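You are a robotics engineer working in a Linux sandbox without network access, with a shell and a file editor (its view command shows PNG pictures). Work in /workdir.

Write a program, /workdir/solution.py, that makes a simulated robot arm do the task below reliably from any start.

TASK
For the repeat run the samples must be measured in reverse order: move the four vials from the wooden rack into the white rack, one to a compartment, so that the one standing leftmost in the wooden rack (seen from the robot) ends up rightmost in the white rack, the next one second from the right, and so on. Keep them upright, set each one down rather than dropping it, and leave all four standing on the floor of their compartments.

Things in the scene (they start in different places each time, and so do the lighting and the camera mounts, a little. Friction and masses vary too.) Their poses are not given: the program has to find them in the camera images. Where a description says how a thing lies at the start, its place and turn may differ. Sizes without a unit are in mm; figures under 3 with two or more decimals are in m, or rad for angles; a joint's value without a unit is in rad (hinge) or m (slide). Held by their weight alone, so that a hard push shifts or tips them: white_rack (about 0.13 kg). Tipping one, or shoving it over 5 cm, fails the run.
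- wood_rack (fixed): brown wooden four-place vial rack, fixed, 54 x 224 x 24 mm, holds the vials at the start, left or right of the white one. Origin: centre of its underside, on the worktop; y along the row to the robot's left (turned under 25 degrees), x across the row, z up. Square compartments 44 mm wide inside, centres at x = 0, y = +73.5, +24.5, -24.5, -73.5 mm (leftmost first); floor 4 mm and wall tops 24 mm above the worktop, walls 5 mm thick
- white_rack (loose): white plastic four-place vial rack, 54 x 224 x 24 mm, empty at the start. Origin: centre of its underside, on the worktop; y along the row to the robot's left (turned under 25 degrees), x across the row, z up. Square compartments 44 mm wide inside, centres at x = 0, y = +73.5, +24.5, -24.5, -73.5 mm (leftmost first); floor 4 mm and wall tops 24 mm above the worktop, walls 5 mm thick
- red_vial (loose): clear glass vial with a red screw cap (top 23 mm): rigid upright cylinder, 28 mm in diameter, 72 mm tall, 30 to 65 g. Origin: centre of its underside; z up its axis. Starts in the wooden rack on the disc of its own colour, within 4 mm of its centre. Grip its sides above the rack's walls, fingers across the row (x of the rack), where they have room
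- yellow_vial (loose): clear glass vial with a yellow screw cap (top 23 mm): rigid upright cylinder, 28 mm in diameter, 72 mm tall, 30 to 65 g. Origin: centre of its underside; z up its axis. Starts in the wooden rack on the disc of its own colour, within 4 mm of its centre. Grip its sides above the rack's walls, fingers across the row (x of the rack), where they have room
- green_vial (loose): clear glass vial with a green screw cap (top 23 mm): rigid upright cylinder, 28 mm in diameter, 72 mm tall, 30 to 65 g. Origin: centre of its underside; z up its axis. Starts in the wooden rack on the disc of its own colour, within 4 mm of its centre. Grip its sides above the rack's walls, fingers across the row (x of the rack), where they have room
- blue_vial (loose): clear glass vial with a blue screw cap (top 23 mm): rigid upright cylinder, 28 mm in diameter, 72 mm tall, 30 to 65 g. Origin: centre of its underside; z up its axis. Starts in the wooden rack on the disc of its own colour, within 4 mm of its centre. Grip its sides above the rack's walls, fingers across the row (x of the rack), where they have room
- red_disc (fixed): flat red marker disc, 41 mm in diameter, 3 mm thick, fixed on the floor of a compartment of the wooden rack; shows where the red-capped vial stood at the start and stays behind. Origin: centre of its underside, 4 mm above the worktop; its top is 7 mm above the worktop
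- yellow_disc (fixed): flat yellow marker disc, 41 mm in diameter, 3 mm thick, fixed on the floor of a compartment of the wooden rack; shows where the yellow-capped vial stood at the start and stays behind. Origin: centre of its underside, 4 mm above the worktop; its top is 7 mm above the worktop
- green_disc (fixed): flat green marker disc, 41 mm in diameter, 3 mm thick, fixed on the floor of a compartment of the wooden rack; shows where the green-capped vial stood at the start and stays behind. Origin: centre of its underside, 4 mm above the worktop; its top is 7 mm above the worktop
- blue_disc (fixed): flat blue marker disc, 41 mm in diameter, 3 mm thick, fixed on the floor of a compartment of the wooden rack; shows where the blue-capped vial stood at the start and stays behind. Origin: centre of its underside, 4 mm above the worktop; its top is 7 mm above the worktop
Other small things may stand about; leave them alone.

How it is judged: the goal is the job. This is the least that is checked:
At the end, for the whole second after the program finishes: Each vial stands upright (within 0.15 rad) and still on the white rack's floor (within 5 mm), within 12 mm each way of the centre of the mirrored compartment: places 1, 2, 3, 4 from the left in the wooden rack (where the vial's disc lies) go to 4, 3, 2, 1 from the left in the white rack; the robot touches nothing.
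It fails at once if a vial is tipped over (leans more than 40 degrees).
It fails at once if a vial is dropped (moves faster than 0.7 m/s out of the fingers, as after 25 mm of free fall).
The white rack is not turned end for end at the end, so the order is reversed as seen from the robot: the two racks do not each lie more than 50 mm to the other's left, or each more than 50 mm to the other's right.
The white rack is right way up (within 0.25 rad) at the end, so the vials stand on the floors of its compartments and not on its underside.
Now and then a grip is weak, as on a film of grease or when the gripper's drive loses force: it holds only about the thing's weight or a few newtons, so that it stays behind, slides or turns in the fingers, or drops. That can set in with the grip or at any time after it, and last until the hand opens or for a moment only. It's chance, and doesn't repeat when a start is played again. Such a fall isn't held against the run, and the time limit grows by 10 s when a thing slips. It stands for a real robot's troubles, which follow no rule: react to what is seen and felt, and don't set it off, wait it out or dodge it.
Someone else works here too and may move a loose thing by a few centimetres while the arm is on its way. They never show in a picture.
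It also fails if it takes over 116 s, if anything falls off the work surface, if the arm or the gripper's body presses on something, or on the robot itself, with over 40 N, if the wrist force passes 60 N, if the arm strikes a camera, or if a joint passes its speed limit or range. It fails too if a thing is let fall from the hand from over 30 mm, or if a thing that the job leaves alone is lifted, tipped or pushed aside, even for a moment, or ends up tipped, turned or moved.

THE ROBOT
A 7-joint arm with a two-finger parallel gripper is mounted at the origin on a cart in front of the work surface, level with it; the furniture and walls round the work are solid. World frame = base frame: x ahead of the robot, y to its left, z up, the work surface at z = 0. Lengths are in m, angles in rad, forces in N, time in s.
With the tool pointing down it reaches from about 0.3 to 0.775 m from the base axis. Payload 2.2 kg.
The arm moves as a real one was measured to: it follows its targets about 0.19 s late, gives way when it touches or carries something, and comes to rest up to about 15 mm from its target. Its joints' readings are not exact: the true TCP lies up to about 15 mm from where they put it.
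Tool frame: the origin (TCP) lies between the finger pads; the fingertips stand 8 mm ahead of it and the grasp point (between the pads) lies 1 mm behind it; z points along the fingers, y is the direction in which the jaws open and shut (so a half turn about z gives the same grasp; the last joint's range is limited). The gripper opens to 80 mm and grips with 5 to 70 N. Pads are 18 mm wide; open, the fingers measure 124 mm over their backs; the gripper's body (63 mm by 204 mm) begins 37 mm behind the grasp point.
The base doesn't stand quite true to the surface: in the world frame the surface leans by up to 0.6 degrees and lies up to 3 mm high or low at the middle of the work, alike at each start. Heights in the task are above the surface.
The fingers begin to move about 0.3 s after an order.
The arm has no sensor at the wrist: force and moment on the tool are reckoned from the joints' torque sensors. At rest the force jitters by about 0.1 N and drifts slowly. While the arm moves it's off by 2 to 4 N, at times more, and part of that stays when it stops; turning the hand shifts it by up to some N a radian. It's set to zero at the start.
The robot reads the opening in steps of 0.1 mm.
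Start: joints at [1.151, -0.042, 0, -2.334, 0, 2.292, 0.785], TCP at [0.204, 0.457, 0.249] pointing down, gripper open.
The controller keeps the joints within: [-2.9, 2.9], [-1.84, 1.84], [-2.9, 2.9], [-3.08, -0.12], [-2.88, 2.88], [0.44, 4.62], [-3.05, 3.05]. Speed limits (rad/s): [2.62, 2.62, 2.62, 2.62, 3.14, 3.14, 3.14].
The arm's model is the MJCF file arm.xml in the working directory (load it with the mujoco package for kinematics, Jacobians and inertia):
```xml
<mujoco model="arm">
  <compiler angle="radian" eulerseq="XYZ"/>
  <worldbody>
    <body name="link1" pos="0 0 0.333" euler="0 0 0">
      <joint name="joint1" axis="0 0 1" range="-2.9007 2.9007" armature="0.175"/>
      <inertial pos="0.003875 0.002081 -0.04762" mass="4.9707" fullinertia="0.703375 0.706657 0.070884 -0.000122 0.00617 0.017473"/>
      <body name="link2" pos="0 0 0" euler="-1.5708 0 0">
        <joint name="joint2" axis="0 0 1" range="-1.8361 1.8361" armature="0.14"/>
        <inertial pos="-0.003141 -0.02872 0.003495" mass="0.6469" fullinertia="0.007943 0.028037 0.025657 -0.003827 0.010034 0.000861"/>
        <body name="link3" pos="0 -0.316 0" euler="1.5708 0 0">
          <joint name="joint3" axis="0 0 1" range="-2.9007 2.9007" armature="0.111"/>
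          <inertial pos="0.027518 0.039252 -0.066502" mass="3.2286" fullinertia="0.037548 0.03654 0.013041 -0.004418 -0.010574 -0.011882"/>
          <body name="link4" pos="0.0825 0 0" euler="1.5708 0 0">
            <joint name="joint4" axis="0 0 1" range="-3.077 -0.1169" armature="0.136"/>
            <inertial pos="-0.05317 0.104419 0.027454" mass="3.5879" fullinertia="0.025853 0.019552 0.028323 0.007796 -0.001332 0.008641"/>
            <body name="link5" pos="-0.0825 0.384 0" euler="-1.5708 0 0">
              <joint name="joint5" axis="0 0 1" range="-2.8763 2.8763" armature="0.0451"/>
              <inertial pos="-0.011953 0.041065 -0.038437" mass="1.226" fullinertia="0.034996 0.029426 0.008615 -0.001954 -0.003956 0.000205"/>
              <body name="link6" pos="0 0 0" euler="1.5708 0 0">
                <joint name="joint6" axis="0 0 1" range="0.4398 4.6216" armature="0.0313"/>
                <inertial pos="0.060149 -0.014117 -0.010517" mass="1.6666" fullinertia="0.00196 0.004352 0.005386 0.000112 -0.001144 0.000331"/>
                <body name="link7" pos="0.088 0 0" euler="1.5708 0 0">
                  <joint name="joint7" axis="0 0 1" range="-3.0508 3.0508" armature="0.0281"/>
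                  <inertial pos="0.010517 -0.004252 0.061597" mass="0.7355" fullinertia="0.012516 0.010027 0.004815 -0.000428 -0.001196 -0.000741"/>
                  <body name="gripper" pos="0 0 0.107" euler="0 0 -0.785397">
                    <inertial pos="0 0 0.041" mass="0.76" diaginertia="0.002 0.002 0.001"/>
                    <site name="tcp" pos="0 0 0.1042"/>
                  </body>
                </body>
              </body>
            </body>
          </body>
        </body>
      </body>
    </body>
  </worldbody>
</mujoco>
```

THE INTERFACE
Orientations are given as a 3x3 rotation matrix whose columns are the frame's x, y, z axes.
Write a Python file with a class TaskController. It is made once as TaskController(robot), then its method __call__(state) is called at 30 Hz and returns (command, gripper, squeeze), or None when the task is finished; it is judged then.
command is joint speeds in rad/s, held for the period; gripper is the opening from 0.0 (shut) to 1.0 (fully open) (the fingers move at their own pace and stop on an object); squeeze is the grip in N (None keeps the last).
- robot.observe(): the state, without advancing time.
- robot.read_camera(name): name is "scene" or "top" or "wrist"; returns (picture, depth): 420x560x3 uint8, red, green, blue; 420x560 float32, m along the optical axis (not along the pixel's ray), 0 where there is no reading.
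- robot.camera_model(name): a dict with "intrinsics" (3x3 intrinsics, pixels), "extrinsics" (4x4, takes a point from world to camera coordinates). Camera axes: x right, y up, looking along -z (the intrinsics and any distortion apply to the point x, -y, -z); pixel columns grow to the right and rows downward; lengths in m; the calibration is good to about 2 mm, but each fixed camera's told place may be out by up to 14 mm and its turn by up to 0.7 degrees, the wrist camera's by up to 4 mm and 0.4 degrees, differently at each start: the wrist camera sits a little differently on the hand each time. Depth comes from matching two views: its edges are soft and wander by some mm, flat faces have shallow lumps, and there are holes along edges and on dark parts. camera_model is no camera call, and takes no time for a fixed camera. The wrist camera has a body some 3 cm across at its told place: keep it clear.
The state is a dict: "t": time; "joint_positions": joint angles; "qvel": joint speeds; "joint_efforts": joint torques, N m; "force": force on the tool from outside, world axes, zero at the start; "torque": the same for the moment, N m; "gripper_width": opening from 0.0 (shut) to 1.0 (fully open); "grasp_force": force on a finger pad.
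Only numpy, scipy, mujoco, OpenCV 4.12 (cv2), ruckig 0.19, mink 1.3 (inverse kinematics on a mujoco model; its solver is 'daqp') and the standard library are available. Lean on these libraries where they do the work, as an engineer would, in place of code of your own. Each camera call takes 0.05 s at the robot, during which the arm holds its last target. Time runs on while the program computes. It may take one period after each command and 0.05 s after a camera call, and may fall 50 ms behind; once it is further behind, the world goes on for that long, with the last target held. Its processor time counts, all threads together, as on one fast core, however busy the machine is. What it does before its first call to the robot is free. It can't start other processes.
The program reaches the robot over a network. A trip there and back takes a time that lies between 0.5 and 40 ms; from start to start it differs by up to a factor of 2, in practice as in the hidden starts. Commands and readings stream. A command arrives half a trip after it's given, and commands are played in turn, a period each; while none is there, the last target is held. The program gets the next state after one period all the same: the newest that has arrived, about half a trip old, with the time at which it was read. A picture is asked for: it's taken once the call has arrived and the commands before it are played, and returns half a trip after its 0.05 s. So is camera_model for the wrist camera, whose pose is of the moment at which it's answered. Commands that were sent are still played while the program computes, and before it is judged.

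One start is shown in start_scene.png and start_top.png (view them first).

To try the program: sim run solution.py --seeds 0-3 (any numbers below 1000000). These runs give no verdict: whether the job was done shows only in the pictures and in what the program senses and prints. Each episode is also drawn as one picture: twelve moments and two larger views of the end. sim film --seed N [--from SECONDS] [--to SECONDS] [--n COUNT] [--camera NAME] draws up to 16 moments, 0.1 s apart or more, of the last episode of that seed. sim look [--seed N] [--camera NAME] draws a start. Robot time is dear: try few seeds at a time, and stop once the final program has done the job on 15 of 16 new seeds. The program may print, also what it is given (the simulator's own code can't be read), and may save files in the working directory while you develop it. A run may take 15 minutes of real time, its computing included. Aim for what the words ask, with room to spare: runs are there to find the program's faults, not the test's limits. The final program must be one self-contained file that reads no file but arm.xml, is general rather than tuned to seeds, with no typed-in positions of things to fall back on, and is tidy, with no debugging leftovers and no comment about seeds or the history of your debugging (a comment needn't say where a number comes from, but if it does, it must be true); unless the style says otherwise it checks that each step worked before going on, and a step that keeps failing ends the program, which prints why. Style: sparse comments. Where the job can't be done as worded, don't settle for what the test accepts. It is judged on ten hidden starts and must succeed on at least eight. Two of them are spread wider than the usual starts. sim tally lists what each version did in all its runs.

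View /workdir/start_scene.png

View /workdir/start_top.png

```bash
cd /workdir; ls -la; sim --help; nproc; python -V
```

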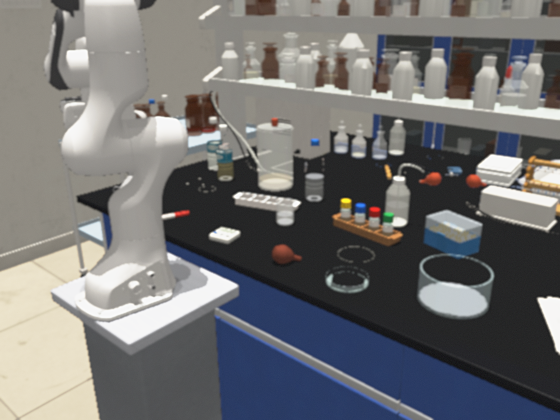

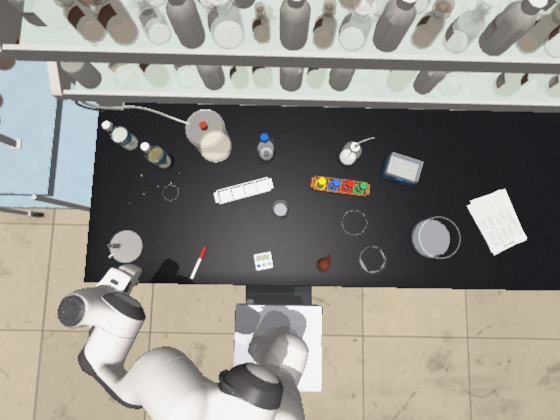

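```text
total 620
drwxr-xr-x  3 agent agent   4096 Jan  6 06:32 .
drwxr-xr-x 23 root  root    4096 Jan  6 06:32 ..
-rw-r--r--  1 agent agent   2538 Jan  1  1970 arm.xml
drwxr-xr-x  2 agent agent   4096 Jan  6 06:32 pics
-rw-r--r--  1 agent agent 313542 Jan  1  1970 start_scene.png
-rw-r--r--  1 agent agent 300920 Jan  1  1970 start_top.png
usage: sim [-h] {run,look,film,tally} ...

positional arguments:
  {run,look,film,tally}

options:
  -h, --help            show this help message and exit
4
Python 3.13.15
```

```bash
cd /workdir; sim run --help; sim look --help; sim film --help; ls pics
mkdir -p d
cat > probe.py <<'E'
import numpy as np, pickle, time, os
class TaskController:
    def __init__(s, robot):
        s.r=robot
        d={'state':robot.observe()}
        for c in ['scene','top','wrist']:
            d[c]=robot.read_camera(c)+(robot.camera_model(c),)
        print(d['state'], [d[c][2] for c in ['scene','top','wrist']])
        pickle.dump(d,open('d/p%d.pkl'%len(os.listdir('d')),'wb'))
    def __call__(s, st):
        return None
E
sim run probe.py --seeds 0; ls d
```

```text
usage: sim run [-h] [--seeds SEEDS] [--film] program

positional arguments:
  program

options:
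  -h, --help     show this help message and exit
  --seeds SEEDS
  --film
usage: sim look [-h] [--seed SEED] [--camera CAMERA]

options:
  -h, --help       show this help message and exit
  --seed SEED
  --camera CAMERA
usage: sim film [-h] [--seed SEED] [--from START] [--to STOP] [--n N]
                [--camera CAMERA]

options:
  -h, --help       show this help message and exit
  --seed SEED
  --from START
  --to STOP
  --n N
  --camera CAMERA
seed 0: ran (1.47 s)
  peaks (forces smoothed over 0.04 s; joint_speed as a share of its limit): {'wrist_N': 0.06, 'joint_speed': 0.0}
  printed:
    {'t': 0.0, 'joint_positions': array([ 1.15089279e+00, -4.21486509e-02, -8.04205343e-05, -2.33340246e+00,
           -1.53491765e-06,  2.29256955e+00,  7.85407985e-01]), 'qvel': array([-0.00242564, -0.00065411, -0.00213009, -0.00050235,  0.0007959 ,
            0.0040823 ,  0.00055823]), 'joint_efforts': array([-1.32651828e-02, -2.64795936e+01, -1.97672306e-02,  2.05729949e+01,
            4.69111493e-01,  2.22595439e+00,  2.49642668e-02]), 'force': array([0., 0., 0.]), 'torque': array([-0.00172107, -0.00111325, -0.00258876]), 'grasp_force': 0.0, 'gripper_width': 1.0003478260869565} [{'intrinsics': array([[520.69238876,   0.        , 283.15852775],
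           [  0.        , 520.69238876, 208.68468579],
           [  0.        ,   0.        ,   1.        ]]), 'extrinsics': array([[ 0.65447324, -0.75535121, -0.03330663, -0.32186362],
           [ 0.299089  ,  0.21818417,  0.92894641, -0.18303647],
           [-0.69441382, -0.61793221,  0.36871294, -1.22828092],
           [ 0.        ,  0.        ,  0.        ,  1.        ]])}, {'intrinsics': array([[356.22466918,   0.        , 283.1870322 ],
           [  0.        , 356.22466918, 206.9658488 ],
           [  0.        ,   0.        ,   1.        ]]), 'extrinsics': array([[-0.0030209 , -0.99995622,  0.00885585,  0.02710737],
           [ 0.99274072, -0.00193407,  0.12025856, -0.51012761],
           [-0.12023617,  0.00915485,  0.9927031 , -1.29556525],
           [ 0.        ,  0.        ,  0.        ,  1.        ]])}, {'intrinsics': array([[313.60263082,   0.        , 280.12317844],
           [  0.        , 313.60263082, 206.53170147],
           [  0.        ,   0.        ,   1.        ]]), 'extrinsics': array([[ 9.13013978e-01, -4.07927893e-01,  5.57438865e-04,
            -2.42994239e-02],
           [ 3.78855874e-01,  8.47437494e-01, -3.71911173e-01,
            -4.14394949e-01],
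           [ 1.51240546e-01,  3.39771288e-01,  9.28268156e-01,
            -5.27817807e-01],
           [ 0.00000000e+00,  0.00000000e+00,  0.00000000e+00,
             1.00000000e+00]])}]
1 run
p0.pkl
```

```bash
cd /workdir; sim run probe.py --seeds 1-7 | grep seed; ls d pics
cat > v.py <<'E'
import pickle,numpy as np,cv2,mujoco
np.set_printoptions(precision=4,suppress=True)
ims=[]
m=mujoco.MjModel.from_xml_path('arm.xml');dd=mujoco.MjData(m)
for i in range(8):
    d=pickle.load(open(f'd/p{i}.pkl','rb'))
    im,dep,cm=d['top']
    ims.append(cv2.resize(im[80:300,130:450,::-1],None,fx=2,fy=2,interpolation=cv2.INTER_CUBIC))
    dd.qpos[:]=d['state']['joint_positions'];mujoco.mj_forward(m,dd)
    T=np.eye(4);T[:3,:3]=dd.site_xmat[0].reshape(3,3);T[:3,3]=dd.site_xpos[0]
    if i<3: print(T,'\n',np.linalg.inv(T)@np.linalg.inv(d['wrist'][2]['extrinsics']),d['wrist'][2]['intrinsics'])
    print(np.linalg.inv(cm['extrinsics'])[:3,3],np.linalg.inv(d['scene'][2]['extrinsics'])[:3,3])
cv2.imwrite('a.png',np.vstack([np.hstack(ims[i:i+2]) for i in range(0,8,2)]))
d=pickle.load(open(f'd/p0.pkl','rb'))
rows=[]
for c in ['scene','top','wrist']:
    im,dep,cm=d[c]
    K=cm['intrinsics'];v,u=np.mgrid[:420,:560]
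    P=np.stack([(u-K[0,2])/K[0,0]*dep,-(v-K[1,2])/K[1,1]*dep,-dep],-1)
    Ti=np.linalg.inv(cm['extrinsics']);W=P@Ti[:3,:3].T+Ti[:3,3]
    h=cv2.applyColorMap(np.clip((W[...,2]+.02)/.12*255,0,255).astype('u1'),cv2.COLORMAP_JET);h[dep==0]=0
    rows.append(np.hstack([im[...,::-1],h]))
cv2.imwrite('b.png',np.vstack(rows))
E
python v.py
```

View /workdir/a.png

View /workdir/b.png

```text
seed 1: ran (1.6 s, 0.12 s of it while the program computed)
seed 2: ran (1.65 s, 0.17 s of it while the program computed)
seed 3: ran (1.62 s, 0.15 s of it while the program computed)
seed 4: ran (1.47 s)
seed 5: ran (1.48 s)
seed 6: ran (1.56 s, 0.08 s of it while the program computed)
seed 7: ran (1.47 s)
d:
p0.pkl
p1.pkl
p2.pkl
p3.pkl
p4.pkl
p5.pkl
p6.pkl
p7.pkl

pics:
[[ 0.4078  0.9131  0.0005  0.204 ]
 [ 0.9131 -0.4078  0.0012  0.4569]
 [ 0.0013 -0.     -1.      0.2498]
 [ 0.      0.      0.      1.    ]] 
 [[-0.0002  0.9278  0.3731  0.0807]
 [ 1.      0.0004 -0.0005  0.0242]
 [-0.0006  0.3731 -0.9278 -0.086 ]
 [ 0.      0.      0.      1.    ]] [[313.6026   0.     280.1232]
 [  0.     313.6026 206.5317]
 [  0.       0.       1.    ]]
[0.3507 0.038  1.3472] [-0.5875 -0.9622  0.6122]
[[ 0.4078  0.9131  0.0005  0.204 ]
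 [ 0.9131 -0.4078  0.0012  0.4569]
 [ 0.0013 -0.     -1.      0.2498]
 [ 0.      0.      0.      1.    ]] 
 [[-0.0002  0.9278  0.3731  0.0807]
 [ 1.      0.0004 -0.0005  0.0242]
 [-0.0006  0.3731 -0.9278 -0.086 ]
 [ 0.      0.      0.      1.    ]] [[313.6026   0.     280.1232]
 [  0.     313.6026 206.5317]
 [  0.       0.       1.    ]]
[0.3483 0.0192 1.3676] [-0.5826 -0.9425  0.6175]
[[ 0.4077  0.9131  0.0005  0.204 ]
 [ 0.9131 -0.4077  0.0012  0.4569]
 [ 0.0013 -0.     -1.      0.2498]
 [ 0.      0.      0.      1.    ]] 
 [[-0.0002  0.9278  0.3731  0.0807]
 [ 1.      0.0004 -0.0005  0.0242]
 [-0.0006  0.3731 -0.9278 -0.086 ]
 [ 0.      0.      0.      1.    ]] [[313.6026   0.     280.1232]
 [  0.     313.6026 206.5317]
 [  0.       0.       1.    ]]
[0.3406 0.0302 1.3365] [-0.5679 -0.9415  0.607 ]
[0.334  0.0192 1.3744] [-0.5948 -0.956   0.6128]
[0.3444 0.0272 1.3296] [-0.5769 -0.934   0.6358]
[0.3214 0.0262 1.362 ] [-0.5768 -0.9295  0.6098]
[0.3257 0.0095 1.3688] [-0.5678 -0.9274  0.6361]
[0.3399 0.0349 1.3352] [-0.6036 -0.949   0.6041]
```

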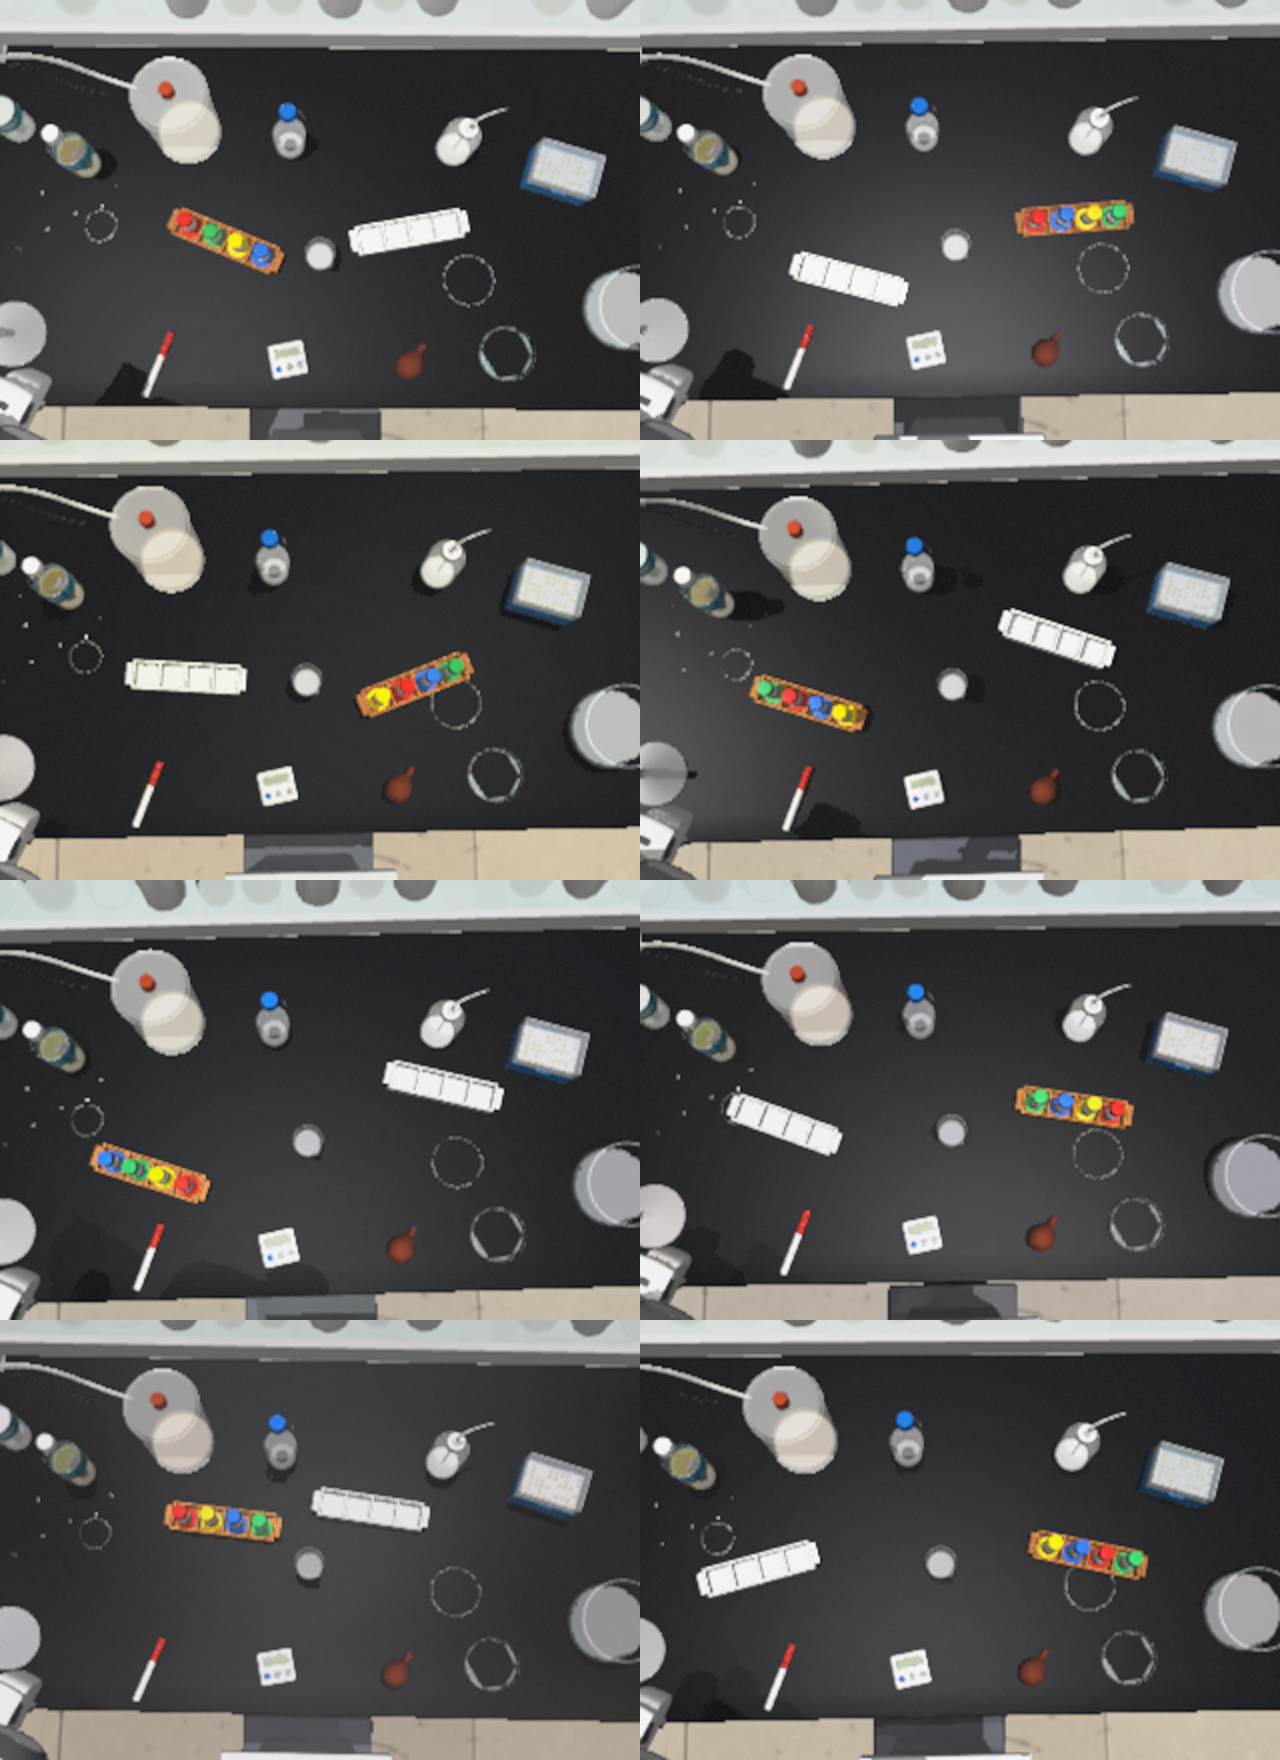

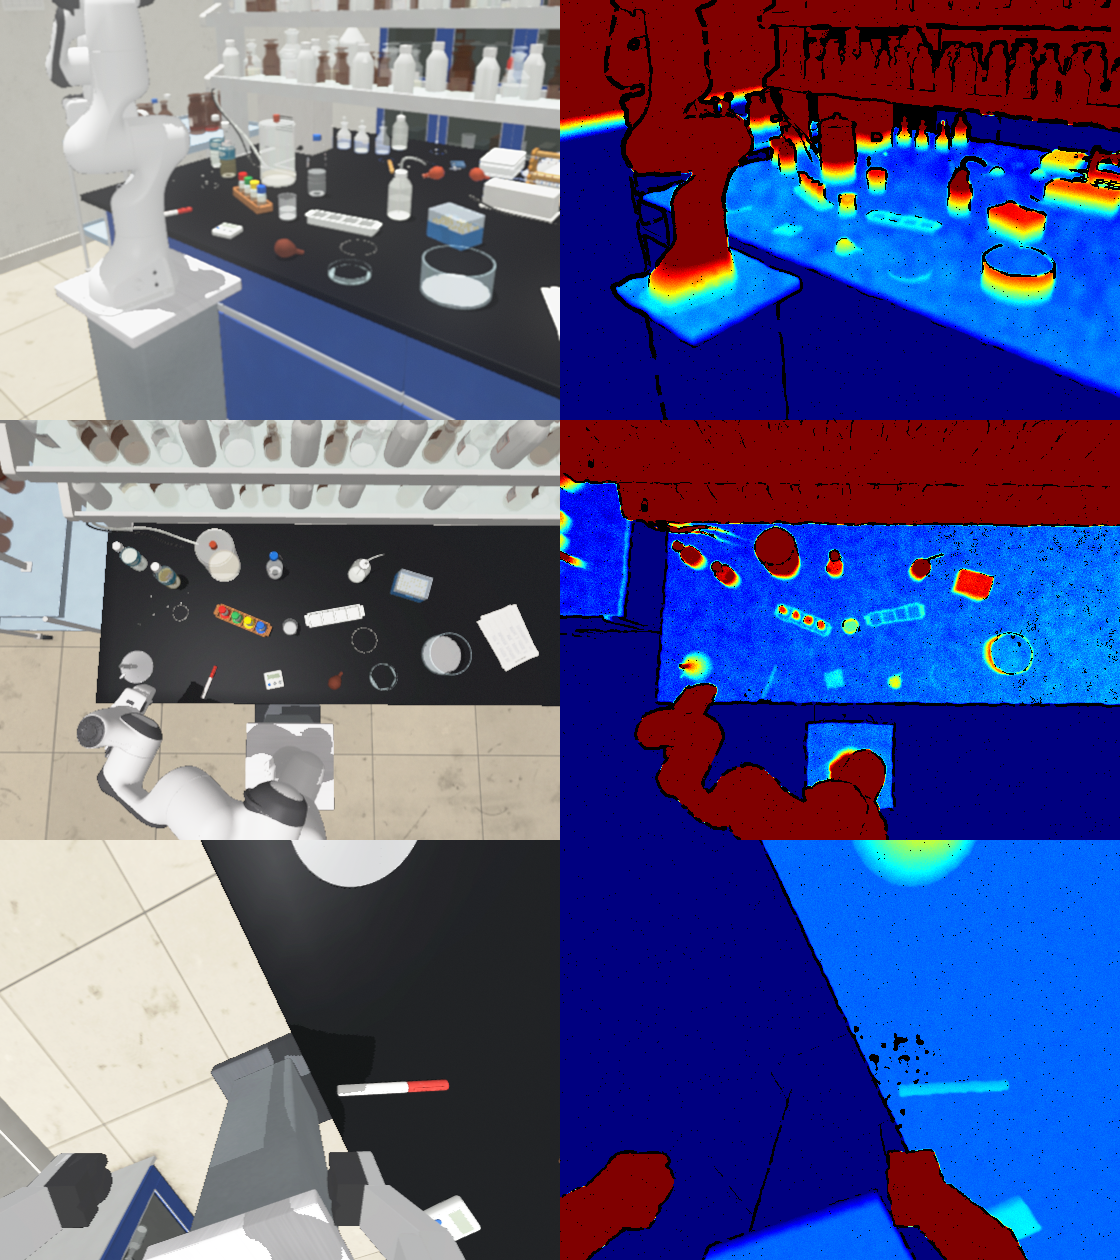

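```bash
cd /workdir; cat > v2.py <<'E'
import pickle,numpy as np,cv2
def cloud(dep,cm):
    K=cm['intrinsics'];v,u=np.mgrid[:420,:560]
    P=np.stack([(u-K[0,2])/K[0,0]*dep,-(v-K[1,2])/K[1,1]*dep,-dep],-1)
    Ti=np.linalg.inv(cm['extrinsics']);return P@Ti[:3,:3].T+Ti[:3,3]
out=[]
for i in [4,6]:
  d=pickle.load(open(f'd/p{i}.pkl','rb'))
  for c in ['top','scene']:
    im,dep,cm=d[c];W=cloud(dep,cm)[dep>0];C=im[dep>0]
    k=(W[:,0]>.15)&(W[:,0]<.9)&(abs(W[:,1])<.65)&(W[:,2]<.5)&(W[:,2]>-.03);W=W[k]
    o=np.argsort(W[:,2]);W=W[o]
    H=np.zeros((750,1300,3),'u1');col=cv2.applyColorMap(np.clip(W[:,2]/.3*255,0,255).astype('u1')[:,None],cv2.COLORMAP_TURBO)[:,0]
    for p,cc in zip(W,col): cv2.circle(H,(int((.65-p[1])*1000),int((.9-p[0])*1000)),3,tuple(int(x) for x in cc),-1)
    for x in np.arange(.2,.9,.1): cv2.line(H,(0,int((.9-x)*1000)),(1300,int((.9-x)*1000)),(128,)*3);cv2.putText(H,'%.1f'%x,(0,int((.9-x)*1000)),0,.8,(255,)*3,2)
    for y in np.arange(-.6,.7,.1): cv2.line(H,(int((.65-y)*1000),0),(int((.65-y)*1000),750),(128,)*3);cv2.putText(H,'%.1f'%y,(int((.65-y)*1000),740),0,.8,(255,)*3,2)
    out.append(cv2.resize(H,None,fx=.7,fy=.7))
    if c=='top':
      for n,(x,y) in dict(jar=(.68,.26),blue=(.68,.06),wash=(.66,-.24),beaker=(.48,0.02),burner=(.35,.55),box=(.62,-.42)).items():
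        k=np.hypot(W[:,0]-x,W[:,1]-y)<.08;print(n,W[k,2].max(), W[k&(W[:,2]>.08),0].min(initial=9))
cv2.imwrite('a.png',np.vstack([np.hstack(out[:2]),np.hstack(out[2:])]))
E
python v2.py
```

View /workdir/a.png

```text
jar 0.23407807941824976 0.6762688665580361
blue 0.19332558618755247 0.6876826192173655
wash 0.14598602485825674 0.6698915281628481
beaker 0.042331308053529026 9.0
burner 0.1106629290722645 0.34812326180436476
box 0.07917894322783625 9.0
jar 0.247750338839259 0.677242640192929
blue 0.2120451237832055 0.6909613807182928
wash 0.1658364695903236 0.6826879709332958
beaker 0.06355434729035236 9.0
burner 0.11681430901876455 0.29391200222988284
box 0.09646675288218831 0.6126442090843909
```

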